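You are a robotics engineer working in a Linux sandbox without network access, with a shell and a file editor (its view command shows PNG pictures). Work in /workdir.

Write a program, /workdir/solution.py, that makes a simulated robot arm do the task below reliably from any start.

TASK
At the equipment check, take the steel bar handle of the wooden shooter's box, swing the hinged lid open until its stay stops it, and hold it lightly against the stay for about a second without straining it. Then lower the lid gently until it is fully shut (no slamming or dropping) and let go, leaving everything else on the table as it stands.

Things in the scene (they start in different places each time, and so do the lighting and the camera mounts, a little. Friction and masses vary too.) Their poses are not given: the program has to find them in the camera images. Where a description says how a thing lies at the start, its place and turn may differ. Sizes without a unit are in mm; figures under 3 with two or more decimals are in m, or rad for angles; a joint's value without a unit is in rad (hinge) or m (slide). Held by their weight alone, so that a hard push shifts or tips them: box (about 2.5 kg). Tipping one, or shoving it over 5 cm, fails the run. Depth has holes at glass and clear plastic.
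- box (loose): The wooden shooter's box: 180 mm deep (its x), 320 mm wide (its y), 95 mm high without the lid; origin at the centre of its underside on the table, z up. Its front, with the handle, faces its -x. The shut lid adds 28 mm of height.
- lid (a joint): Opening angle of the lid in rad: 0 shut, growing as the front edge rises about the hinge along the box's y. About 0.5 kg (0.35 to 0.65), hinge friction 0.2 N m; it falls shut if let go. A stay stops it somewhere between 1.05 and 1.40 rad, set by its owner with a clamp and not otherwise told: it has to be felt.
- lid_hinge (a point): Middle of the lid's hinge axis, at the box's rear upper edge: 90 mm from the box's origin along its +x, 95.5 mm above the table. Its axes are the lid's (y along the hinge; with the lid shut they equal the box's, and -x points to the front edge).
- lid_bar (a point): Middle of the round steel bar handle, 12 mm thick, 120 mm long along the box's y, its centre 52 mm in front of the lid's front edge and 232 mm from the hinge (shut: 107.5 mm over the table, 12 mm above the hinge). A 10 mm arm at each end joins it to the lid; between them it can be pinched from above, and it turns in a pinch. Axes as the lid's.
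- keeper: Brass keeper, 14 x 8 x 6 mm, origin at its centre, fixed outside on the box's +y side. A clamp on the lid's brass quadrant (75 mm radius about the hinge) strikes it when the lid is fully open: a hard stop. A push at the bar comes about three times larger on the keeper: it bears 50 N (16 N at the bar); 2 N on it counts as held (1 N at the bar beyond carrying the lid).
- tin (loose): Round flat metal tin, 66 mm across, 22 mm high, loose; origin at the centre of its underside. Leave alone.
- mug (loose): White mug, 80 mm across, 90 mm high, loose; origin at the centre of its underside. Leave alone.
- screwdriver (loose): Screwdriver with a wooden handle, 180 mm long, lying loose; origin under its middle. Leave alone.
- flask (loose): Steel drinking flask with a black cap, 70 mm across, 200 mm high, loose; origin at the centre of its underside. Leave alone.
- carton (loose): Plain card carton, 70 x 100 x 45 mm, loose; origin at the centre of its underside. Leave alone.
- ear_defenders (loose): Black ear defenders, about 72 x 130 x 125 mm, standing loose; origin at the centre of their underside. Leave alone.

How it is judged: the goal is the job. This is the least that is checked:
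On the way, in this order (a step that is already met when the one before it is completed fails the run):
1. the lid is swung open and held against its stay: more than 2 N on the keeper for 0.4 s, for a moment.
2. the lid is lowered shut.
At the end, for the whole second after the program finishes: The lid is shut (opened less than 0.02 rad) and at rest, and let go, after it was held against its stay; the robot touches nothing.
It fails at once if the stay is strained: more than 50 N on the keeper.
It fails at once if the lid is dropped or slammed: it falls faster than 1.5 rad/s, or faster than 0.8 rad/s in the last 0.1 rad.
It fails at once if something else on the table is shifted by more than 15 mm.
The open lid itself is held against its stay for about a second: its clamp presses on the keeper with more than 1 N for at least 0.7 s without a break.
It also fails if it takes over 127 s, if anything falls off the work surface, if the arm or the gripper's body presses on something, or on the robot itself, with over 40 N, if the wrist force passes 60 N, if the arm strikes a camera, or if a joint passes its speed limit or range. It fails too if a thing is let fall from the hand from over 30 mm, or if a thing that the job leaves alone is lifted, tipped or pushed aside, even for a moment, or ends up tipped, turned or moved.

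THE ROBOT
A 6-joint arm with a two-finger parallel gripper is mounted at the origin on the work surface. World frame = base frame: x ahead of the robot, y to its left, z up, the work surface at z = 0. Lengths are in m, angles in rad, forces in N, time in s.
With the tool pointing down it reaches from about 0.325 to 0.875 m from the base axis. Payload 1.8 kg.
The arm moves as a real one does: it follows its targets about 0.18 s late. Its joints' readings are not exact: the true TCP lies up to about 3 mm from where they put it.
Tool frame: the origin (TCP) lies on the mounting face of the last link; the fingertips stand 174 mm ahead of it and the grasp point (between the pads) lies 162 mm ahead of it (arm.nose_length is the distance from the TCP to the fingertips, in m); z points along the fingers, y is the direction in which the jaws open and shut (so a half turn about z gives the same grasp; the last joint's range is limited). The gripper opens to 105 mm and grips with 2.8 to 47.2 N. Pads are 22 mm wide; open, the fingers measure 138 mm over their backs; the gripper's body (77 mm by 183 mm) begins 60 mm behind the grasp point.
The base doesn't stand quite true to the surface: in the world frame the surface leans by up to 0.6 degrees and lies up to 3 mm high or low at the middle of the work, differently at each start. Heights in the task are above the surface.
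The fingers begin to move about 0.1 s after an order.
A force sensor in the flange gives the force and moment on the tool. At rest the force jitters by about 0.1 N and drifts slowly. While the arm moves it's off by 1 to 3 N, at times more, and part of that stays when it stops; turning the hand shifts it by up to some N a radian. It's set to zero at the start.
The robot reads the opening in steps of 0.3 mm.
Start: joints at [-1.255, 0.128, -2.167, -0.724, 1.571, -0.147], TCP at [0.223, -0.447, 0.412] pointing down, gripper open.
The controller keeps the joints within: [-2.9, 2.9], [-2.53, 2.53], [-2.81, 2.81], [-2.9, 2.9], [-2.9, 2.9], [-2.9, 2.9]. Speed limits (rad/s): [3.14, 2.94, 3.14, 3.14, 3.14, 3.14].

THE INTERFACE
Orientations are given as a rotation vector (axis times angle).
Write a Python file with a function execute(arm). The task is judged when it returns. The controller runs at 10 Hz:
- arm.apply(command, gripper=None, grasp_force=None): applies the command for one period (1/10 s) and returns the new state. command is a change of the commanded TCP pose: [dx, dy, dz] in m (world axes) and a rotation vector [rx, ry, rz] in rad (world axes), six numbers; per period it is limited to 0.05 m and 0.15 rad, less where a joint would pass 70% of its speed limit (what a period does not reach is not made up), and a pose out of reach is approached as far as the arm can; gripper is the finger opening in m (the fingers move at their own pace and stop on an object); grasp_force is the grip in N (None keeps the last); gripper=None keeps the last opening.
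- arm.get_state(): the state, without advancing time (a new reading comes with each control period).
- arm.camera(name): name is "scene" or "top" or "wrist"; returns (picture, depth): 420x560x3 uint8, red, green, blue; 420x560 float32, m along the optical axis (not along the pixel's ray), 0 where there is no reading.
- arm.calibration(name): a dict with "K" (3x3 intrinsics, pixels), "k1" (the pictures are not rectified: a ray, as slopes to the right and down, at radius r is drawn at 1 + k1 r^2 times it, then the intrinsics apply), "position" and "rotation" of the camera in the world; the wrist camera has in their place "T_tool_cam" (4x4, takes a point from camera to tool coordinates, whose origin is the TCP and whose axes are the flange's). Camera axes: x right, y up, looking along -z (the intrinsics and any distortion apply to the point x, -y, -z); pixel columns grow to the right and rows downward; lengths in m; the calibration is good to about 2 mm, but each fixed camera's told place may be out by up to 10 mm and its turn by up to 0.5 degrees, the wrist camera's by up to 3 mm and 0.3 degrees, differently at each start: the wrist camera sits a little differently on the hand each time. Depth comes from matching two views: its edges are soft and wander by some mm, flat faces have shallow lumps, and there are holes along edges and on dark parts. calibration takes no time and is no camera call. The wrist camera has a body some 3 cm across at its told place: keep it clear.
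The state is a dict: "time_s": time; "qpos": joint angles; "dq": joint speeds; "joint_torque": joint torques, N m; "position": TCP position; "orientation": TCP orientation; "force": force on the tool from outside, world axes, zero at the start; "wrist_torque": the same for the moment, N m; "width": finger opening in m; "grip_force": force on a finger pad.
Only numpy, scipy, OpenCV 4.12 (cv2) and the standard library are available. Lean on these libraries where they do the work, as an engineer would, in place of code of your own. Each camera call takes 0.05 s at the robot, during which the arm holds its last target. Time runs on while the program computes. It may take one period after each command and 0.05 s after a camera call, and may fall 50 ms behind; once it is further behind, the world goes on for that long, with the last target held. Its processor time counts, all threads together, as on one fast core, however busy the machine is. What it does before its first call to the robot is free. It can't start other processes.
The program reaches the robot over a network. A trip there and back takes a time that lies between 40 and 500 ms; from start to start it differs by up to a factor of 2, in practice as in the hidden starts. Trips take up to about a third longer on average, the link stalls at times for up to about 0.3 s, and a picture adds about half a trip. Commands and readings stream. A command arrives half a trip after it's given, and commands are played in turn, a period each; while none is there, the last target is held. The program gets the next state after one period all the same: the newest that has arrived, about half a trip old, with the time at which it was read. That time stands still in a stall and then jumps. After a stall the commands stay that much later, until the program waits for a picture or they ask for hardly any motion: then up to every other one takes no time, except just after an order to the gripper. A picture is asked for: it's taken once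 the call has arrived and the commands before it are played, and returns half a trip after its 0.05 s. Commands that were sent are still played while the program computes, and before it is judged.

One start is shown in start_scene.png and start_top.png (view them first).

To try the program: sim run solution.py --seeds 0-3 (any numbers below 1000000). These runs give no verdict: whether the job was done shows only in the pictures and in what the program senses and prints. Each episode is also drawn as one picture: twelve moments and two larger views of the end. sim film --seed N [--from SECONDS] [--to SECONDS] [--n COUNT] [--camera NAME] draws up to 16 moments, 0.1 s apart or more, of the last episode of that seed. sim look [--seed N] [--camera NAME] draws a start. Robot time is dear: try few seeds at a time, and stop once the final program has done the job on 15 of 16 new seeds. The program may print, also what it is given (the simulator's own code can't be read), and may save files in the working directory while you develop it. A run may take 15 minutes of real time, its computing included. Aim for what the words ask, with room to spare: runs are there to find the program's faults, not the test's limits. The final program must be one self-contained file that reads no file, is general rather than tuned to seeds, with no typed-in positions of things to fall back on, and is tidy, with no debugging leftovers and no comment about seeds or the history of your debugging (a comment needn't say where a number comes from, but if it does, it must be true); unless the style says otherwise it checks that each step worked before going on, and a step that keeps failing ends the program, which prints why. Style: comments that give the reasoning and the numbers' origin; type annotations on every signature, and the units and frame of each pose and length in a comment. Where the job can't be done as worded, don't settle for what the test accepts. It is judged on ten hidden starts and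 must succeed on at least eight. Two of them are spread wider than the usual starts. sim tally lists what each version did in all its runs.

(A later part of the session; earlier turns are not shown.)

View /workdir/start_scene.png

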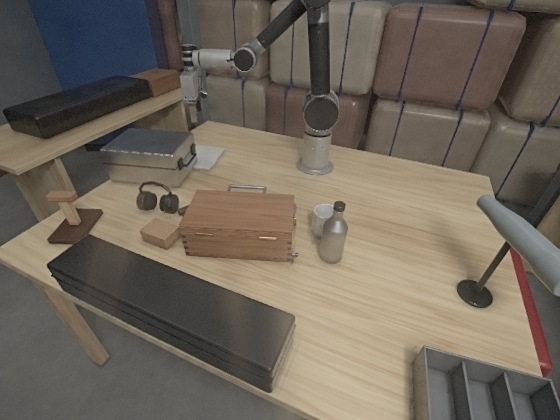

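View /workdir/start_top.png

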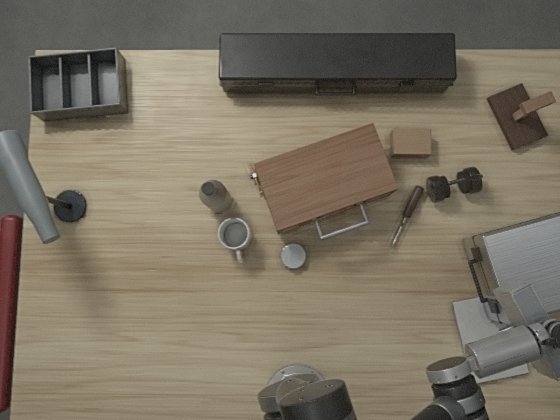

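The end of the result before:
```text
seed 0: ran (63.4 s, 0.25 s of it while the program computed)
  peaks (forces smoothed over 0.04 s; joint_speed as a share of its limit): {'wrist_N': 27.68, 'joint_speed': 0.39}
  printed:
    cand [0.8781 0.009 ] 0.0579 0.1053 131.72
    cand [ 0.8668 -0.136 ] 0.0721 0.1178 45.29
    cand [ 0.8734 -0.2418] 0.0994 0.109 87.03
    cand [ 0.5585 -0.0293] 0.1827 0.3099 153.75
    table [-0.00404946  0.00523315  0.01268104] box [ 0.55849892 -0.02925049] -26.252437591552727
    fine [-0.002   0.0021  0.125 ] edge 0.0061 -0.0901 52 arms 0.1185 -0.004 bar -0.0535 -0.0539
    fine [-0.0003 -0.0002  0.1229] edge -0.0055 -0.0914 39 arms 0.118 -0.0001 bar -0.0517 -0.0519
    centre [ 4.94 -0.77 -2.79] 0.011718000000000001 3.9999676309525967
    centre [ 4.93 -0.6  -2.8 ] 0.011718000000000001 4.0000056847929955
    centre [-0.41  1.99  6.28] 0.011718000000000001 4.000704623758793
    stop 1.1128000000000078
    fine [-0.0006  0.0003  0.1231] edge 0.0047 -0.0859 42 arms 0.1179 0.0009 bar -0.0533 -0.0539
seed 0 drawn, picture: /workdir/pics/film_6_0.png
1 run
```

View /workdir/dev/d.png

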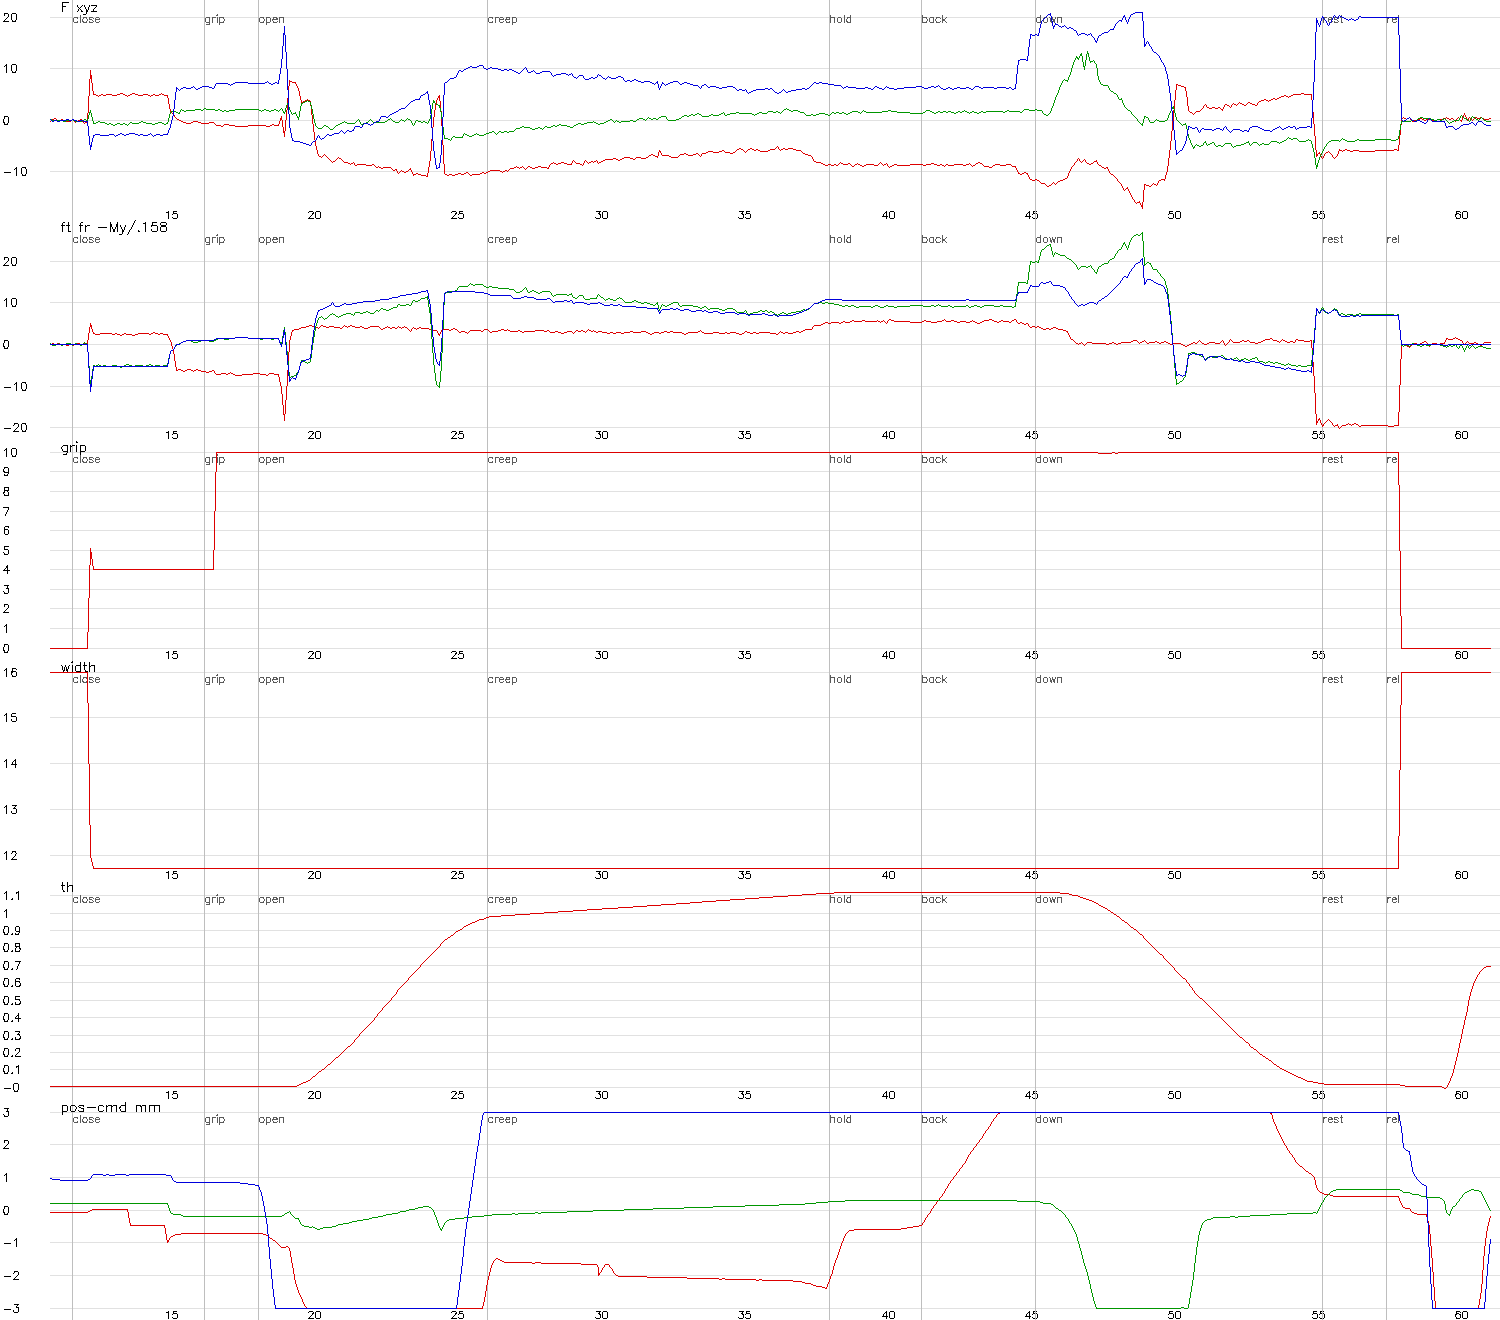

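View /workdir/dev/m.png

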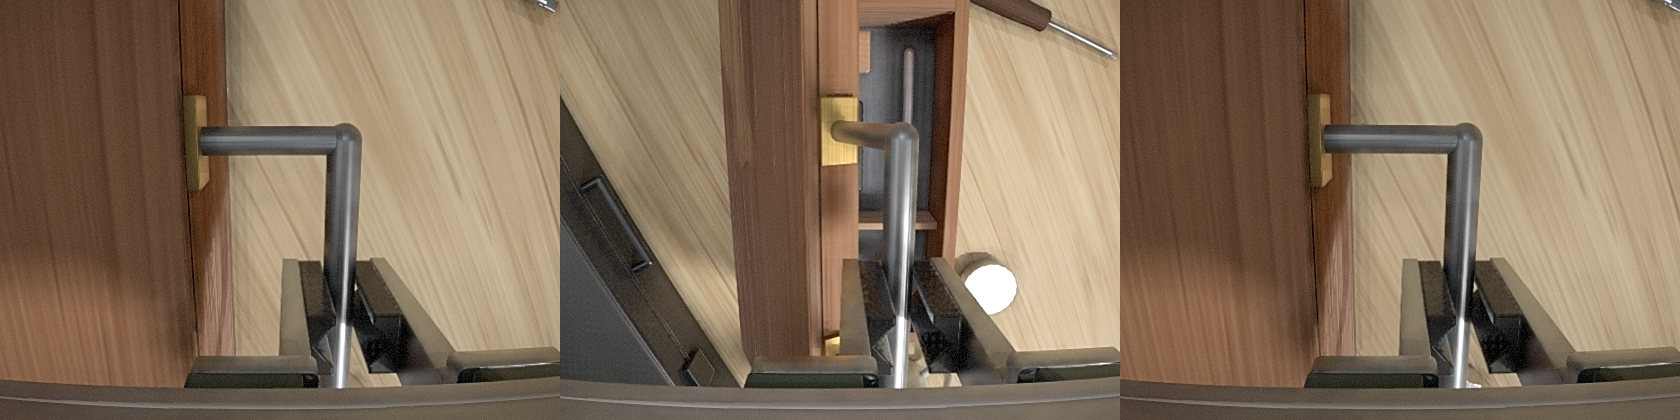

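```bash
cd /workdir; cat > dev/a3.py <<'E'
import sys,pickle,numpy as np
from scipy.spatial.transform import Rotation as Rot
np.set_printoptions(precision=2,suppress=True,linewidth=220,floatmode='fixed')
d=pickle.load(open(sys.argv[1],'rb')); Rb,o=d['Rb'],d['o']; L=[l for l in d['log'] if l[0]]
f0=np.mean([l[2]['force'] for l in L if l[0]=='tare'],0)
R0=Rot.from_rotvec([l for l in L if l[0]=='tare'][0][2]['orientation'])
for tag,p,s in L[::int(sys.argv[4])]:
    if float(sys.argv[2])<s['time_s']<float(sys.argv[3]):
        R=Rot.from_rotvec(s['orientation'])
        print(tag[:4],'%.1f'%s['time_s'],(p-o)@Rb*1e3,(s['position']-p)@Rb*1e3,(R*R0.inv()).as_rotvec()@Rb*1e3,(s['force']-f0)@Rb,s['qpos'][:4]*1e3,s['joint_torque'][:4])
E
python3 dev/a3.py dev/s_341096.pkl 9 60 3
```

View /workdir/pics/film_6_0.png

```text
desc 9.2 [-142.00    0.00  283.39] [ 0.25 -0.18 32.20] [-0.10  0.27 -0.82] [-0.13 -0.56 -0.34] [ -101.56   252.87 -2503.14 -1182.89] [11.51  4.13 -0.31 -6.42]
desc 9.5 [-142.00    0.00  271.65] [ 0.28 -0.22 26.85] [-0.17  0.45 -1.44] [ 0.25  0.04 -0.26] [ -101.56   322.12 -2520.31 -1269.12] [12.28  1.82 -1.12 -6.45]
desc 9.8 [-142.00    0.00  265.89] [ 0.28 -0.26 17.21] [-0.22  0.57 -1.43] [ 0.49  0.01 -0.22] [ -101.56   387.49 -2532.80 -1346.86] [13.32 -1.16 -1.88 -6.31]
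desc 10.1 [-142.00    0.00  265.50] [ 0.26 -0.30  6.44] [-0.22  0.59 -1.44] [ 0.11  0.63 -0.40] [ -101.57   436.33 -2539.99 -1402.87] [14.46 -4.11 -2.45 -6.18]
desc 10.4 [-142.00    0.00  265.50] [-0.07  0.21  1.38] [-0.17  0.45 -0.00] [0.43 0.04 0.03] [ -100.13   458.97 -2542.76 -1428.43] [10.50 -5.71 -2.67 -6.10]
desc 10.7 [-142.00    0.00  265.50] [-0.05  0.21  1.17] [ 0.17 -0.46 -0.00] [-0.06 -0.38 -0.22] [ -100.13   460.75 -2543.04 -1431.47] [ 8.18 -2.77 -2.74 -6.09]
tare 11.0 [-142.00    0.00  265.50] [-0.07  0.21  0.96] [0.00 0.00 0.00] [-0.20  0.15  0.11] [ -100.13   461.27 -2543.07 -1431.52] [ 5.87 -3.01 -2.79 -6.13]
tare 11.3 [-142.00    0.00  265.50] [-0.07  0.21  0.92] [-0.03  0.09 -0.00] [-0.20  0.05 -0.14] [ -100.13   461.35 -2543.07 -1431.52] [ 3.58 -2.96 -2.80 -6.04]
tare 11.6 [-142.00    0.00  265.50] [-0.07  0.21  0.91] [-0.04  0.10 -0.00] [-0.15 -0.07  0.17] [ -100.13   461.38 -2543.07 -1431.52] [ 1.28 -2.90 -2.79 -6.05]
clos 11.9 [-142.00    0.00  265.50] [-0.07  0.21  0.91] [-0.04  0.10 -0.00] [-0.36 -0.30  0.04] [ -100.13   461.38 -2543.07 -1431.52] [-1.03 -2.93 -2.75 -6.02]
clos 12.2 [-142.00    0.00  265.50] [-0.07  0.21  0.91] [-0.04  0.11 -0.00] [-0.54  0.25 -0.13] [ -100.13   461.38 -2543.07 -1431.51] [-3.36 -2.95 -2.81 -5.99]
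clos 12.5 [-142.00    0.00  265.50] [0.02 0.21 1.07] [ 0.00 -0.72 -0.04] [ 4.96 -0.58 -3.00] [ -100.17   461.39 -2542.94 -1432.18] [-3.72 -2.96 -2.78 -5.70]
clos 12.8 [-142.00    0.00  265.50] [0.02 0.21 1.07] [-0.00 -0.71 -0.04] [ 5.01 -0.41 -2.89] [ -100.17   461.40 -2542.93 -1432.18] [-3.70 -2.87 -2.81 -5.72]
clos 13.1 [-142.00    0.00  265.50] [0.02 0.21 1.07] [ 0.00 -0.71 -0.04] [ 5.03 -0.59 -2.82] [ -100.17   461.40 -2542.93 -1432.18] [-3.72 -2.90 -2.78 -5.78]
clos 13.4 [-142.00    0.00  265.50] [0.02 0.21 1.07] [-0.00 -0.71 -0.04] [ 5.01 -0.56 -2.81] [ -100.17   461.39 -2542.94 -1432.18] [-3.73 -2.87 -2.79 -5.72]
clos 13.7 [-142.00    0.00  265.50] [0.02 0.21 1.07] [-0.01 -0.72 -0.04] [ 4.62 -0.99 -2.73] [ -100.17   461.40 -2542.93 -1432.18] [-3.75 -2.89 -2.85 -5.73]
clos 14.0 [-141.50    0.00  265.50] [-0.48  0.21  1.07] [-0.00 -0.72 -0.04] [ 5.01 -0.51 -2.81] [ -100.17   461.40 -2542.93 -1432.18] [-3.72 -2.88 -2.73 -5.70]
clos 14.3 [-141.50    0.00  265.50] [-0.48  0.21  1.07] [ 0.01 -0.72 -0.04] [ 5.10 -0.32 -2.95] [ -100.17   461.39 -2542.93 -1432.18] [-5.11 -2.17 -1.30 -5.26]
clos 14.6 [-141.50    0.00  265.50] [-0.48  0.21  1.07] [-0.00 -0.72 -0.05] [ 5.04 -0.72 -3.06] [ -100.18   461.40 -2542.93 -1432.18] [-8.22 -1.19  1.07 -4.10]
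clos 14.9 [-141.50    0.00  265.50] [-0.48  0.21  1.07] [ 0.00 -0.72 -0.04] [ 5.16 -0.46 -2.95] [ -100.17   461.39 -2542.93 -1432.18] [-11.42  -0.24   3.30  -3.03]
clos 15.2 [-141.00    0.00  265.50] [-0.83 -0.07  1.05] [ 1.52 -0.03 -0.94] [ 1.65  1.48 -1.16] [ -101.08   461.39 -2543.01 -1432.15] [-11.28   0.70   5.54  -2.01]
clos 15.5 [-141.00    0.00  265.50] [-0.74 -0.13  0.84] [ 1.89  0.49 -1.22] [0.04 1.40 5.90] [ -101.35   462.05 -2542.90 -1432.34] [-12.17  -1.41   7.21  -1.28]
clos 15.8 [-141.00    0.00  265.50] [-0.71 -0.20  0.83] [ 2.25  0.65 -1.43] [-0.53  1.93  6.16] [ -101.56   462.05 -2542.92 -1432.34] [-12.48  -0.77   8.81  -0.84]
clos 16.1 [-141.00    0.00  265.50] [-0.71 -0.20  0.83] [ 2.25  0.65 -1.43] [-0.21  2.16  6.09] [ -101.57   462.05 -2542.92 -1432.34] [-12.52  -0.76   8.82  -0.82]
grip 16.4 [-141.00    0.00  265.50] [-0.71 -0.20  0.83] [ 2.26  0.65 -1.43] [-0.56  2.25  6.53] [ -101.56   462.05 -2542.92 -1432.34] [-12.46  -0.76   8.82  -0.81]
grip 16.7 [-141.00    0.00  265.50] [-0.71 -0.20  0.83] [ 2.26  0.65 -1.43] [-0.45  2.18  6.20] [ -101.56   462.05 -2542.92 -1432.34] [-12.51  -0.71   8.84  -0.75]
grip 17.0 [-141.00    0.00  265.50] [-0.71 -0.20  0.84] [ 2.28  0.64 -1.42] [-1.09  1.83  7.12] [ -101.56   462.03 -2542.92 -1432.35] [-12.46  -0.74   8.87  -0.78]
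grip 17.3 [-141.00    0.00  265.50] [-0.71 -0.20  0.84] [ 2.28  0.65 -1.42] [-1.04  1.96  6.74] [ -101.56   462.04 -2542.92 -1432.35] [-12.47  -0.73   8.82  -0.81]
open 18.3 [-141.00    0.00  265.59] [-0.72 -0.20  0.75] [ 2.27  0.64 -1.42] [-1.02  2.15  7.10] [ -101.56   462.04 -2542.93 -1432.35] [-12.53  -0.73   8.84  -0.85]
open 18.6 [-140.92    0.00  266.89] [-0.79 -0.20 -0.55] [ 2.28  0.64 -1.42] [-1.13  1.98  7.47] [ -101.56   462.03 -2542.93 -1432.35] [-12.46  -0.74   8.82  -0.79]
open 18.9 [-140.74   -0.00  269.72] [-0.97 -0.20 -3.38] [ 2.28  0.64 -1.42] [-0.95  2.18  7.37] [ -101.56   462.04 -2542.92 -1432.35] [-12.56  -6.11   9.16  -0.07]
open 19.2 [-140.40    0.00  274.05] [-1.14 -0.13 -7.86] [ 1.90  1.63 -1.42] [-3.12  1.31 18.35] [ -101.56   461.84 -2542.19 -1430.36] [-12.65 -30.66   9.34   2.39]
open 19.5 [-139.81   -0.00  279.81] [ -1.71  -0.18 -13.28] [-1.49  9.43 -0.72] [ 7.41  1.17 -3.83] [ -101.63   452.88 -2540.03 -1410.75] [-13.20 -36.82  10.18  -0.06]
open 19.8 [-138.90    0.00  286.91] [ -2.67  -0.45 -16.75] [-2.21 12.35 -1.34] [ 3.43  3.37 -4.29] [ -102.26   434.13 -2537.91 -1386.90] [-11.91 -36.64  11.98  -0.34]
open 20.1 [-137.53   -0.00  295.21] [ -3.48  -0.52 -19.51] [-2.55 13.33 -1.37] [ 3.72  3.50 -4.97] [ -102.92   409.34 -2532.94 -1356.09] [-12.11 -38.98  13.05  -0.43]
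open 20.4 [-135.62    0.00  304.58] [ -4.67  -0.59 -19.09] [-1.40 10.02 -0.78] [-6.81 -1.62 -2.92] [ -103.72   370.65 -2525.23 -1313.19] [-12.54 -34.60  19.46  -2.33]
open 20.7 [-133.06    0.00  314.84] [ -5.87  -0.53 -20.86] [-1.20  9.67 -0.64] [-7.19 -1.21 -2.78] [ -104.78   336.67 -2514.78 -1269.16] [-12.84 -37.05  20.23  -2.32]
open 21.0 [-129.77    0.00  325.80] [ -7.29  -0.50 -22.53] [-1.23  9.94 -0.50] [-7.71 -1.26 -2.57] [ -106.31   300.78 -2501.27 -1219.49] [-13.06 -36.12  21.00  -2.29]
open 21.3 [-125.69    0.00  337.25] [ -8.66  -0.42 -23.57] [-0.94  9.34 -0.44] [-8.23 -0.13 -2.62] [ -108.42   264.10 -2483.68 -1165.87] [-13.19 -35.12  21.59  -2.21]
open 21.6 [-120.79    0.00  348.96] [-10.17  -0.36 -24.28] [-0.78  9.06 -0.38] [-8.08 -0.63 -2.04] [ -111.10   228.27 -2462.57 -1109.24] [-13.38 -34.17  22.20  -2.16]
open 21.9 [-115.09    0.00  360.71] [-11.68  -0.31 -24.54] [-0.61  8.74 -0.33] [-8.57 -0.72 -1.47] [ -114.38   194.77 -2437.79 -1051.32] [-13.49 -33.16  22.82  -2.09]
open 22.2 [-108.65    0.00  372.28] [-13.11  -0.26 -24.34] [-0.41  8.36 -0.29] [-8.70  0.16 -0.96] [ -118.24   164.88 -2409.58  -993.63] [-13.53 -32.13  23.34  -2.02]
open 22.5 [-101.56    0.00  383.46] [-14.38  -0.21 -23.71] [-0.20  7.90 -0.25] [-9.05 -0.36 -0.28] [ -122.63   139.49 -2378.37  -937.52] [-13.61 -31.31  23.72  -1.97]
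open 22.8 [-93.95   0.00 394.07] [-15.43  -0.15 -22.67] [ 0.03  7.40 -0.22] [-9.13 -0.01  0.50] [ -127.45   119.14 -2344.76  -884.09] [-13.69 -30.45  24.01  -1.86]
open 23.1 [-86.00   0.00 403.96] [-16.18  -0.09 -21.27] [ 0.28  6.83 -0.19] [-9.53 -0.39  1.65] [ -132.59   103.94 -2309.43  -834.16] [-13.73 -29.80  24.28  -1.82]
open 23.4 [-77.89  -0.00 413.01] [-16.58  -0.03 -19.56] [ 0.56  6.17 -0.16] [-10.12  -0.24   2.27] [ -137.93    93.69 -2273.13  -788.31] [-13.78 -29.20  24.25  -1.67]
open 23.7 [-69.83   0.00 421.14] [-16.59   0.03 -17.61] [ 0.85  5.44 -0.12] [-10.74  -1.04   3.84] [ -143.33    87.91 -2236.66  -746.83] [-13.87 -28.61  24.16  -1.62]
open 24.0 [-62.03   0.00 428.28] [-16.21   0.09 -15.48] [ 1.17  4.61 -0.08] [-10.72  -0.48   4.82] [ -148.64    85.95 -2200.79  -709.86] [-13.92 -28.07  23.97  -1.44]
open 24.3 [-54.71  -0.00 434.43] [-15.55   0.06 -12.73] [ 1.83  2.66 -0.12] [-7.27  0.42  2.42] [ -153.82    85.98 -2166.30  -677.45] [-13.68 -22.42  23.86  -1.30]
open 24.6 [-48.06  -0.00 439.59] [-14.32  -0.55  -8.55] [ 2.60 -1.75 -1.18] [ 4.93  2.94 -9.25] [ -159.86    86.23 -2132.71  -648.52] [-11.60  -2.02  24.94  -1.40]
open 24.9 [-42.27  -0.00 443.79] [-12.30  -0.31  -5.30] [ 1.71 -5.44 -0.80] [-10.62  -3.58   7.61] [ -163.97    91.30 -2100.80  -624.93] [-12.23   3.29  23.00  -1.09]
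open 25.2 [-37.48   0.00 447.05] [-10.50  -0.27  -3.06] [ 2.03 -6.38 -0.73] [-10.51  -3.35   8.54] [ -167.77    96.79 -2074.44  -605.05] [-12.35   3.52  22.67  -0.95]
open 25.5 [-33.84   0.00 449.42] [-8.39 -0.24 -0.93] [ 2.30 -7.25 -0.70] [-10.38  -2.62   9.86] [ -171.01   102.42 -2051.85  -589.01] [-12.46   3.62  22.16  -0.78]
open 25.8 [-31.43  -0.00 450.93] [-6.07 -0.21  1.03] [ 2.50 -7.91 -0.67] [-10.47  -2.97  10.26] [ -173.61   107.57 -2033.55  -576.54] [-12.48   3.57  21.81  -0.72]
open 26.1 [-30.32  -0.00 451.61] [-3.61 -0.18  2.86] [ 2.65 -8.38 -0.65] [-10.21  -2.99  10.62] [ -175.55   111.75 -2019.85  -567.52] [-12.51   3.42  21.49  -0.60]
cree 26.4 [-29.77  -0.00 451.95] [-1.83 -0.15  4.03] [ 2.71 -8.55 -0.64] [-9.74 -2.30 10.38] [ -176.77   114.68 -2011.06  -561.84] [-12.60   3.01  21.26  -0.53]
cree 26.7 [-29.06  -0.00 452.38] [-1.52 -0.14  4.26] [ 2.74 -8.59 -0.63] [-9.73 -2.12  9.94] [ -177.32   115.97 -2007.17  -559.28] [-12.67   3.13  21.42  -0.56]
cree 27.0 [-28.34  -0.00 452.81] [-1.60 -0.13  4.25] [ 2.75 -8.65 -0.59] [-9.96 -2.25  9.67] [ -177.64   116.77 -2004.75  -557.71] [-12.67   3.15  21.41  -0.59]
cree 27.3 [-27.62   0.00 453.24] [-1.60 -0.12  4.22] [ 2.76 -8.59 -0.60] [-8.98 -1.62  9.37] [ -178.01   117.77 -2002.09  -556.01] [-12.71   2.93  21.42  -0.54]
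cree 27.6 [-26.90  -0.00 453.67] [-1.62 -0.11  4.23] [ 2.76 -8.56 -0.57] [-9.61 -1.43 10.28] [ -178.37   118.69 -1999.42  -554.23] [-12.70   2.87  21.39  -0.55]
cree 27.9 [-26.18   0.00 454.09] [-1.62 -0.10  4.27] [ 2.78 -8.65 -0.55] [-9.26 -1.77  9.71] [ -178.75   119.62 -1996.71  -552.54] [-12.76   2.78  21.37  -0.55]
cree 28.2 [-25.46  -0.00 454.51] [-1.62 -0.09  4.24] [ 2.78 -8.59 -0.55] [-9.23 -1.69  9.52] [ -179.11   120.65 -1994.05  -550.85] [-12.86   2.67  21.36  -0.53]
cree 28.5 [-24.74  -0.00 454.93] [-1.63 -0.08  4.26] [ 2.79 -8.62 -0.52] [-8.64 -1.43  9.34] [ -179.48   121.60 -1991.35  -549.13] [-12.86   2.63  21.34  -0.58]
cree 28.8 [-24.01  -0.00 455.34] [-1.63 -0.07  4.24] [ 2.79 -8.57 -0.51] [-8.47 -0.73  9.01] [ -179.85   122.64 -1988.69  -547.46] [-12.89   2.48  21.44  -0.48]
cree 29.1 [-23.28   0.00 455.76] [-1.64 -0.06  4.26] [ 2.80 -8.61 -0.48] [-8.48 -1.08  8.73] [ -180.21   123.61 -1985.99  -545.77] [-12.79   2.49  21.44  -0.48]
cree 29.4 [-22.55  -0.00 456.17] [-1.64 -0.05  4.24] [ 2.80 -8.55 -0.48] [-8.43 -0.76  8.10] [ -180.58   124.66 -1983.32  -544.10] [-12.94   2.21  21.46  -0.48]
cree 29.7 [-21.82   0.00 456.57] [-1.66 -0.04  4.20] [ 2.79 -8.42 -0.46] [-7.82 -0.58  8.04] [ -180.95   125.70 -1980.68  -542.37] [-12.98   2.09  21.58  -0.51]
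cree 30.0 [-21.09   0.00 456.98] [-1.66 -0.03  4.21] [ 2.78 -8.45 -0.44] [-8.24 -0.16  8.20] [ -181.32   126.73 -1977.98  -540.73] [-12.98   2.05  21.48  -0.50]
cree 30.1 [-20.36  -0.00 457.38] [-2.02 -0.02  4.03] [ 2.79 -8.45 -0.42] [-8.39 -0.83  9.02] [ -181.50   127.25 -1976.56  -539.83] [-13.09   2.04  21.49  -0.51]
cree 30.6 [-19.62  -0.00 457.78] [-1.78 -0.01  4.15] [ 2.80 -8.48 -0.42] [-7.60  0.09  8.22] [ -182.00   128.68 -1973.02  -537.74] [-13.08   1.74  21.41  -0.46]
cree 30.9 [-18.89  -0.00 458.18] [-2.02 -0.00  4.03] [ 2.79 -8.41 -0.39] [-7.83 -0.38  8.53] [ -182.24   129.38 -1971.17  -536.51] [-13.09   1.82  21.57  -0.50]
cree 31.2 [-18.15   0.00 458.57] [-2.03  0.00  4.00] [ 2.78 -8.35 -0.38] [-7.20 -0.13  7.72] [ -182.61   130.47 -1968.52  -534.91] [-13.17   1.64  21.58  -0.51]
cree 31.5 [-17.41  -0.00 458.96] [-2.04  0.02  3.97] [ 2.76 -8.30 -0.35] [-7.21 -0.07  7.78] [ -182.97   131.57 -1965.86  -533.29] [-13.19   1.36  21.57  -0.52]
cree 31.8 [-16.67  -0.00 459.35] [-2.05  0.02  3.98] [ 2.77 -8.26 -0.34] [-7.43  0.08  7.61] [ -183.34   132.63 -1963.16  -531.62] [-13.20   1.45  21.63  -0.46]
cree 32.1 [-15.93   0.00 459.74] [-2.06  0.03  3.95] [ 2.76 -8.21 -0.32] [-6.79  0.39  7.06] [ -183.71   133.75 -1960.49  -530.01] [-13.31   1.26  21.65  -0.52]
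cree 32.4 [-15.19  -0.00 460.12] [-2.06  0.04  3.93] [ 2.74 -8.16 -0.30] [-6.88  0.70  7.31] [ -184.07   134.88 -1957.82  -528.42] [-13.25   1.09  21.67  -0.50]
cree 32.7 [-14.44   0.00 460.50] [-2.08  0.05  3.93] [ 2.74 -8.12 -0.28] [-7.28 -0.07  7.31] [ -184.44   135.96 -1955.12  -526.76] [-13.33   1.08  21.70  -0.54]
cree 33.0 [-13.70  -0.00 460.88] [-2.08  0.06  3.93] [ 2.74 -8.13 -0.27] [-6.60  0.33  6.91] [ -184.81   137.10 -1952.43  -525.22] [-13.32   0.90  21.65  -0.45]
cree 33.3 [-12.95  -0.00 461.26] [-2.09  0.07  3.94] [ 2.75 -8.10 -0.25] [-6.85  0.70  7.13] [ -185.18   138.20 -1949.73  -523.59] [-13.44   0.94  21.76  -0.48]
cree 33.6 [-12.20  -0.00 461.63] [-2.09  0.08  3.92] [ 2.74 -8.04 -0.23] [-6.49  1.26  6.86] [ -185.54   139.36 -1947.05  -522.02] [-13.44   0.78  21.76  -0.49]
cree 33.9 [-11.45  -0.00 462.00] [-2.10  0.08  3.95] [ 2.75 -8.08 -0.22] [-6.38  0.73  7.07] [ -185.91   140.47 -1944.33  -520.45] [-13.42   0.81  21.68  -0.45]
cree 34.2 [-10.70   0.00 462.37] [-2.11  0.09  3.92] [ 2.74 -8.03 -0.20] [-6.28  0.95  6.58] [ -186.28   141.65 -1941.65  -518.89] [-13.46   0.57  21.84  -0.49]
cree 34.5 [ -9.95   0.00 462.73] [-2.11  0.10  3.90] [ 2.73 -7.96 -0.19] [-5.86  1.50  6.36] [ -186.65   142.84 -1938.97  -517.33] [-13.51   0.41  21.79  -0.49]
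cree 34.8 [ -9.19   0.00 463.09] [-2.12  0.11  3.93] [ 2.73 -8.00 -0.18] [-6.33  1.38  6.62] [ -187.01   143.97 -1936.25  -515.79] [-13.50   0.50  21.72  -0.51]
cree 35.1 [ -8.44   0.00 463.45] [-2.12  0.12  3.91] [ 2.73 -7.95 -0.16] [-5.45  1.28  6.06] [ -187.38   145.17 -1933.56  -514.25] [-13.53   0.20  21.81  -0.50]
cree 35.4 [ -7.68  -0.00 463.81] [-2.14  0.12  3.88] [ 2.71 -7.84 -0.14] [-5.58  1.41  5.26] [ -187.74   146.35 -1930.90  -512.65] [-13.59   0.13  21.96  -0.50]
cree 35.7 [ -6.92   0.00 464.16] [-2.14  0.14  3.89] [ 2.72 -7.86 -0.12] [-5.62  1.32  5.99] [ -188.10   147.54 -1928.18  -511.14] [-13.60   0.16  21.96  -0.45]
cree 36.0 [ -6.16   0.00 464.51] [-2.15  0.14  3.88] [ 2.71 -7.81 -0.11] [-6.05  1.34  6.28] [ -188.48   148.75 -1925.50  -509.62] [-13.63  -0.05  22.00  -0.48]
cree 36.3 [ -5.40  -0.00 464.86] [-2.16  0.15  3.90] [ 2.72 -7.84 -0.09] [-5.60  1.62  5.68] [ -188.84   149.95 -1922.76  -508.11] [-13.70  -0.03  21.89  -0.44]
cree 36.6 [ -4.64   0.00 465.21] [-2.16  0.16  3.88] [ 2.71 -7.79 -0.08] [-5.55  1.91  5.97] [ -189.21   151.19 -1920.08  -506.61] [-13.71  -0.15  21.92  -0.45]
cree 36.9 [ -3.88   0.00 465.55] [-2.17  0.16  3.90] [ 2.72 -7.81 -0.08] [-5.52  1.74  5.85] [ -189.57   152.39 -1917.35  -505.11] [-13.73  -0.23  21.94  -0.53]
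cree 37.2 [ -3.12   0.00 465.89] [-2.20  0.17  3.90] [ 2.71 -7.73 -0.06] [-5.80  1.62  6.10] [ -189.92   153.55 -1914.67  -503.51] [-13.80  -0.08  21.97  -0.59]
cree 37.5 [ -2.35  -0.00 466.23] [-2.26  0.20  3.90] [ 2.67 -7.61 -0.01] [-6.78  0.87  6.37] [ -190.23   154.68 -1912.02  -501.87] [-13.88   0.19  22.06  -0.56]
cree 37.8 [ -1.58   0.00 466.56] [-2.33  0.22  3.86] [ 2.61 -7.35  0.06] [-8.09  1.07  7.23] [ -190.54   155.81 -1909.43  -500.14] [-14.04   0.44  22.26  -0.72]
cree 38.1 [ -0.82   0.00 466.90] [-2.40  0.24  3.79] [ 2.54 -7.06  0.13] [-8.80  1.24  7.10] [ -190.84   156.98 -1906.85  -498.43] [-14.20   0.50  22.42  -0.80]
hold 38.4 [ -0.82   0.00 466.90] [-1.66  0.26  4.04] [ 2.49 -6.83  0.16] [-8.54  1.33  6.75] [ -191.18   158.27 -1904.23  -496.86] [-14.21   0.40  22.55  -0.84]
hold 38.7 [ -0.82   0.00 466.90] [-0.91  0.27  4.28] [ 2.43 -6.58  0.20] [-8.65  1.56  6.16] [ -191.52   159.58 -1901.62  -495.31] [-14.32   0.13  22.71  -0.89]
hold 39.0 [ -0.82   0.00 466.90] [-0.61  0.28  4.38] [ 2.41 -6.52  0.20] [-8.88  1.67  6.35] [ -191.66   160.11 -1900.58  -494.74] [-14.27   0.07  22.75  -0.90]
hold 39.3 [ -0.82   0.00 466.90] [-0.61  0.28  4.38] [ 2.41 -6.51  0.20] [-8.74  1.43  6.25] [ -191.65   160.12 -1900.55  -494.71] [-14.30   0.08  22.72  -0.95]
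hold 39.6 [ -0.82   0.00 466.90] [-0.61  0.28  4.38] [ 2.41 -6.51  0.20] [-8.54  1.61  6.23] [ -191.66   160.12 -1900.55  -494.71] [-14.30   0.01  22.69  -0.91]
hold 39.9 [ -0.82   0.00 466.90] [-0.61  0.28  4.38] [ 2.41 -6.51  0.19] [-8.86  1.49  6.41] [ -191.66   160.12 -1900.55  -494.71] [-14.36   0.06  22.75  -0.93]
hold 40.2 [ -0.82   0.00 466.90] [-0.61  0.28  4.38] [ 2.41 -6.51  0.20] [-8.29  1.75  6.58] [ -191.66   160.12 -1900.55  -494.70] [-14.28   0.02  22.74  -0.91]
hold 40.5 [ -0.82   0.00 466.90] [-0.61  0.28  4.38] [ 2.41 -6.51  0.21] [-8.59  1.76  6.05] [ -191.65   160.12 -1900.55  -494.71] [-14.34   0.02  22.72  -0.90]
back 41.5 [ -1.07   0.00 466.79] [-0.35  0.28  4.49] [ 2.41 -6.51  0.20] [-8.84  1.54  6.28] [ -191.66   160.12 -1900.55  -494.71] [-14.32  -0.00  22.69  -0.93]
back 41.8 [ -1.46  -0.00 466.62] [0.03 0.28 4.66] [ 2.41 -6.51  0.20] [-8.39  1.56  6.61] [ -191.66   160.12 -1900.55  -494.71] [-14.25  -0.11  22.61  -0.99]
back 42.1 [ -1.84   0.00 466.45] [0.42 0.28 4.83] [ 2.41 -6.51  0.20] [-8.55  1.61  6.26] [ -191.66   160.12 -1900.55  -494.71] [-13.91  -1.91  20.91  -1.20]
back 42.4 [ -2.22  -0.00 466.29] [0.80 0.28 4.99] [ 2.41 -6.51  0.20] [-8.76  1.76  6.45] [ -191.66   160.12 -1900.55  -494.70] [-13.55  -3.85  18.85  -1.57]
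back 42.7 [ -2.61  -0.00 466.12] [1.18 0.28 5.16] [ 2.41 -6.51  0.20] [-8.53  1.69  6.42] [ -191.66   160.12 -1900.55  -494.71] [-13.14  -5.86  16.78  -1.99]
back 43.0 [ -2.99   0.00 465.95] [1.57 0.28 5.33] [ 2.41 -6.51  0.20] [-8.57  1.45  6.47] [ -191.66   160.12 -1900.55  -494.70] [-12.79  -7.79  14.74  -2.31]
back 43.3 [ -3.37  -0.00 465.78] [1.95 0.28 5.50] [ 2.41 -6.51  0.20] [-8.50  1.47  6.58] [ -191.66   160.12 -1900.55  -494.71] [-12.41  -9.78  12.72  -2.66]
back 43.6 [ -3.75  -0.00 465.61] [2.33 0.28 5.67] [ 2.41 -6.51  0.20] [-8.92  1.48  6.45] [ -191.66   160.12 -1900.55  -494.71] [-11.98 -11.69  10.66  -3.04]
back 43.9 [ -4.13  -0.00 465.44] [2.71 0.28 5.84] [ 2.41 -6.51  0.20] [-8.94  1.74  6.32] [ -191.66   160.12 -1900.55  -494.71] [-11.66 -13.62   8.61  -3.39]
back 44.2 [ -4.51  -0.00 465.27] [3.09 0.28 6.01] [ 2.41 -6.51  0.20] [-8.86  1.76  6.33] [ -191.66   160.12 -1900.55  -494.71] [-11.29 -15.65   6.60  -3.77]
back 44.5 [ -4.90  -0.00 465.09] [3.47 0.28 6.18] [ 2.41 -6.50  0.20] [-8.56  1.69  6.44] [ -191.66   160.12 -1900.55  -494.71] [-10.88 -17.50   4.57  -4.13]
back 44.8 [ -5.28  -0.00 464.92] [3.76 0.27 6.26] [ 2.45 -6.35  0.22] [-10.37   1.67  11.72] [ -191.64   160.00 -1900.95  -494.83] [-10.50 -19.51   3.44  -4.50]
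back 45.1 [ -5.66  -0.00 464.75] [4.14 0.27 6.43] [ 2.45 -6.34  0.22] [-10.30   2.20  11.55] [ -191.64   159.99 -1900.95  -494.83] [-10.18 -21.42   1.35  -4.89]
down 45.4 [ -5.97  -0.00 464.61] [4.34 0.25 6.43] [ 2.45 -6.09  0.24] [-11.57   2.08  16.74] [ -191.63   159.88 -1901.43  -494.95] [ -9.71 -23.23   0.33  -5.22]
down 45.7 [ -6.82  -0.00 464.21] [5.04 0.20 6.77] [ 2.79 -7.50  0.24] [-12.35   1.14  19.74] [ -191.63   159.81 -1902.74  -497.65] [ -9.37 -25.09   0.62  -4.21]
down 46.0 [ -8.67   0.00 463.34] [6.55 0.13 7.55] [ 3.02 -7.70  0.26] [-12.07   3.11  17.91] [ -191.61   159.13 -1904.05  -498.52] [ -8.98 -23.26   1.01  -4.28]
down 46.3 [-11.50  -0.00 461.97] [ 8.54 -0.05  8.67] [ 3.57 -8.06  0.33] [-11.69   7.08  18.16] [ -191.53   157.51 -1907.25  -500.61] [ -7.73 -23.99   0.37  -4.03]
down 46.6 [-15.26  -0.00 460.08] [10.71 -0.41  9.97] [ 5.38 -8.75  0.36] [-9.45  9.05 18.06] [ -191.50   154.59 -1913.74  -505.33] [ -5.47 -24.33  -0.25  -3.72]
down 46.9 [-19.90  -0.00 457.63] [12.91 -1.00 11.17] [ 7.13 -9.10 -0.99] [-7.32 11.84 16.51] [ -191.46   150.41 -1923.82  -512.03] [ -2.27 -24.92  -0.61  -3.44]
down 47.2 [-25.33  -0.00 454.59] [14.93 -1.95 12.04] [ 7.11 -8.44 -2.90] [-8.34 13.34 16.52] [ -191.44   144.77 -1937.88  -519.82] [  2.00 -24.97  -0.43  -3.54]
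down 47.5 [-31.46  -0.00 450.91] [16.89 -3.16 12.86] [ 6.53 -7.54 -5.28] [-7.76 10.80 15.16] [ -191.48   138.11 -1955.32  -529.56] [  7.18 -25.07  -0.04  -3.85]
down 47.8 [-38.20   0.00 446.57] [18.16 -3.25 13.95] [ 6.07 -7.03 -5.56] [-9.28  6.88 17.00] [ -188.83   130.37 -1975.79  -541.70] [  6.27 -24.30   0.14  -4.03]
down 48.1 [-45.43  -0.00 441.53] [19.23 -3.30 15.21] [ 5.91 -6.77 -5.76] [-10.67   5.35  17.62] [ -185.71   122.15 -1999.00  -556.40] [  6.68 -23.45   0.20  -4.18]
down 48.4 [-53.03   0.00 435.77] [20.07 -3.35 16.48] [ 5.70 -6.42 -5.96] [-12.54   4.33  19.28] [ -182.19   113.82 -2024.86  -573.55] [  7.07 -22.33   0.37  -4.45]
down 48.7 [-60.86   0.00 429.30] [20.65 -3.43 17.52] [ 5.26 -5.45 -6.22] [-14.41   1.69  20.45] [ -178.37   106.02 -2053.27  -593.13] [  7.64 -21.59   0.74  -4.80]
down 49.0 [-68.79   0.00 422.12] [20.93 -3.48 18.42] [ 4.78 -4.10 -6.44] [-15.77  -0.34  20.89] [ -174.15    99.11 -2083.80  -615.33] [  8.09 -21.44   1.44  -5.20]
down 49.3 [-76.70   0.00 414.27] [20.98 -3.51 18.60] [ 3.86 -1.33 -6.64] [-12.61   0.48  15.29] [ -169.66    94.38 -2116.35  -640.25] [  8.62 -24.39   2.72  -5.67]
down 49.6 [-84.44  -0.00 405.78] [20.81 -3.53 19.01] [ 3.13  0.71 -6.85] [-12.62   0.28  13.01] [ -164.97    91.32 -2149.81  -668.51] [  8.91 -24.70   3.30  -6.07]
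down 49.9 [-91.91   0.00 396.72] [20.38 -3.50 19.55] [ 2.09  1.99 -6.92] [-11.59  -0.28  10.65] [ -159.99    90.39 -2183.87  -700.12] [  9.02 -25.15   3.78  -6.43]
down 50.2 [-98.99  -0.00 387.19] [19.68 -3.60 21.24] [ 1.80 -0.55 -7.72] [ 0.90  2.71 -1.00] [ -155.18    90.59 -2218.07  -736.87] [ 11.86 -19.47   2.03  -6.10]
down 50.5 [-105.59    0.00  377.27] [16.45 -2.98 22.35] [-0.74 -3.56 -6.05] [ 6.65 -1.02 -5.56] [ -147.18    90.67 -2257.42  -778.37] [13.10 -3.89  3.20 -6.19]
down 50.7 [-111.64    0.00  367.09] [16.68 -3.00 26.40] [ 0.08 -6.38 -6.25] [ 1.90 -3.08 -1.25] [ -143.23    94.00 -2283.33  -810.54] [14.16  1.90  2.52 -6.38]
down 51.1 [-117.09    0.00  356.78] [11.75 -0.69 21.02] [-2.48 -0.92 -2.06] [ 1.65 -4.99 -2.33] [ -131.07   112.56 -2328.56  -868.33] [13.42 -1.78  4.09 -6.29]
down 51.4 [-121.90    0.00  346.46] [11.45 -0.29 23.31] [-2.23 -1.66 -1.15] [ 2.50 -4.96 -1.85] [ -126.47   125.22 -2353.39  -906.59] [13.93  1.58  2.51 -6.43]
down 51.7 [-126.07   -0.00  336.27] [10.03 -0.22 23.00] [-1.61 -0.82 -1.00] [ 2.34 -5.13 -1.49] [ -122.18   144.82 -2382.52  -954.74] [13.92  1.20  2.16 -6.41]
down 52.0 [-129.59    0.00  326.35] [ 8.66 -0.22 22.61] [-1.62 -0.88 -0.98] [ 3.18 -4.52 -1.23] [ -118.38   167.88 -2409.32 -1004.64] [13.97  1.29  1.63 -6.42]
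down 52.3 [-132.51    0.00  316.83] [ 7.35 -0.21 21.97] [-1.58 -1.07 -1.00] [ 3.25 -5.19 -1.72] [ -115.04   194.12 -2433.55 -1055.31] [13.97  1.17  1.09 -6.35]
down 52.6 [-134.87    0.00  307.83] [ 6.12 -0.19 21.08] [-1.48 -1.32 -0.97] [ 3.15 -4.61 -2.07] [ -112.09   222.94 -2455.04 -1105.87] [13.83  0.96  0.46 -6.26]
down 52.9 [-136.71   -0.00  299.48] [ 5.02 -0.18 19.93] [-1.37 -1.58 -1.01] [ 3.27 -4.94 -1.45] [ -109.67   253.51 -2473.69 -1155.38] [14.02  0.60 -0.18 -6.19]
down 53.2 [-138.12    0.00  291.87] [ 4.03 -0.16 18.54] [-1.28 -1.88 -1.00] [ 3.77 -4.83 -1.42] [ -107.63   284.88 -2489.50 -1202.86] [13.96  0.21 -0.82 -6.11]
down 53.5 [-139.15    0.00  285.09] [ 3.21 -0.16 16.93] [-1.20 -2.17 -1.04] [ 3.70 -4.67 -2.03] [ -106.06   316.05 -2502.56 -1247.40] [14.09 -0.14 -1.46 -6.08]
down 53.8 [-139.88   -0.00  279.24] [ 2.52 -0.13 15.14] [-1.08 -2.46 -1.02] [ 4.06 -4.08 -1.63] [ -104.78   346.04 -2513.06 -1288.20] [14.08 -0.62 -2.03 -5.94]
down 54.1 [-140.37   -0.00  274.36] [ 1.99 -0.12 13.18] [-0.99 -2.75 -1.07] [ 4.85 -3.96 -1.49] [ -103.88   373.93 -2521.25 -1324.58] [14.14 -1.14 -2.62 -5.86]
down 54.4 [-140.69    0.00  270.51] [ 1.57 -0.10 11.09] [-0.88 -3.00 -1.05] [ 5.03 -3.59 -1.16] [ -103.18   398.90 -2527.45 -1356.03] [14.04 -1.57 -3.12 -5.76]
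down 54.7 [-140.87    0.00  267.74] [ 1.29 -0.09  8.88] [-0.80 -3.24 -1.08] [ 5.23 -4.18 -1.38] [ -102.75   420.31 -2531.97 -1382.20] [14.14 -1.98 -3.49 -5.66]
down 55.0 [-140.97   -0.00  266.06] [ 1.09 -0.09  6.59] [-0.75 -3.43 -1.12] [ 5.02 -4.03 -1.38] [ -102.48   437.63 -2535.12 -1402.88] [14.14 -2.39 -3.90 -5.57]
down 55.3 [-141.00    0.00  265.50] [0.55 0.06 5.53] [ 1.51 -7.32 -0.41] [-6.22 -7.48 18.28] [ -101.73   448.33 -2538.35 -1421.23] [12.76  4.03 -2.69 -3.94]
rest 55.6 [-141.00    0.00  265.50] [0.46 0.48 4.02] [ 3.79 -7.98  0.43] [-6.13 -4.33 18.45] [ -100.90   456.34 -2539.05 -1431.39] [11.53  3.21 -3.41 -3.57]
rest 55.9 [-141.00    0.00  265.50] [0.41 0.63 3.41] [ 4.19 -8.36  0.77] [-6.75 -3.99 19.75] [ -100.55   459.52 -2539.38 -1435.40] [11.11  3.25 -3.58 -3.48]
rest 56.2 [-141.00    0.00  265.50] [0.42 0.64 3.35] [ 4.22 -8.24  0.77] [-5.73 -3.88 19.83] [ -100.55   459.70 -2539.34 -1435.43] [11.18  3.80 -3.67 -3.64]
rest 56.5 [-141.00    0.00  265.50] [0.42 0.64 3.35] [ 4.22 -8.24  0.77] [-5.81 -4.04 19.49] [ -100.55   459.70 -2539.34 -1435.43] [11.13  3.81 -3.62 -3.67]
rest 56.8 [-141.00    0.00  265.50] [0.42 0.64 3.35] [ 4.23 -8.24  0.78] [-5.99 -3.91 19.93] [ -100.55   459.70 -2539.34 -1435.43] [11.15  3.79 -3.67 -3.61]
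rel 57.8 [-141.00    0.00  265.50] [0.42 0.64 3.35] [ 4.23 -8.25  0.78] [-5.82 -3.87 20.09] [ -100.55   459.70 -2539.33 -1435.43] [11.11  3.76 -3.65 -3.69]
rel 58.1 [-141.00    0.00  265.50] [0.18 0.58 2.50] [ 4.20 -5.64  0.81] [ 0.22 -0.30  0.23] [ -100.55   461.15 -2539.95 -1435.05] [10.80 -3.36 -2.49 -3.29]
rel 58.4 [-141.00    0.00  265.50] [0.05 0.53 1.80] [ 3.55 -3.91  0.80] [ 0.53 -0.26  0.64] [ -100.55   462.53 -2540.33 -1434.96] [ 7.44 -3.45 -2.81 -0.13]
rel 58.7 [-141.00    0.00  265.50] [-0.13  0.46  0.89] [1.96 0.28 0.17] [0.12 0.35 0.03] [ -100.54   462.54 -2540.33 -1430.49] [ 4.10 -3.40 -2.90 -0.73]
rel 59.0 [-141.00    0.00  265.50] [-0.14  0.39  0.72] [0.23 0.51 0.16] [ 0.22  0.36 -0.39] [ -100.55   462.54 -2540.33 -1429.65] [ 0.77 -3.42 -3.03 -0.67]
rel 59.3 [-137.62    0.00  284.54] [ -3.53   0.38 -18.36] [-0.11  0.62  0.16] [-0.04 -0.06 -0.27] [ -100.55   462.54 -2540.33 -1429.44] [-2.59 -3.42 -3.17 -0.65]
rel 59.6 [-128.95    0.00  333.34] [-12.49   0.25 -68.60] [-2.76  7.37  0.14] [ 0.34  0.29 -0.23] [ -100.55   462.37 -2540.33 -1422.02] [ -7.09 -47.89   1.05  -0.15]
rel 59.9 [-118.77    0.00  390.61] [ -21.68    0.09 -107.80] [-7.45 19.72 -1.20] [ 0.33 -0.26 -1.21] [ -101.85   373.17 -2523.30 -1302.57] [-11.85 -51.53  16.31   0.34]
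```

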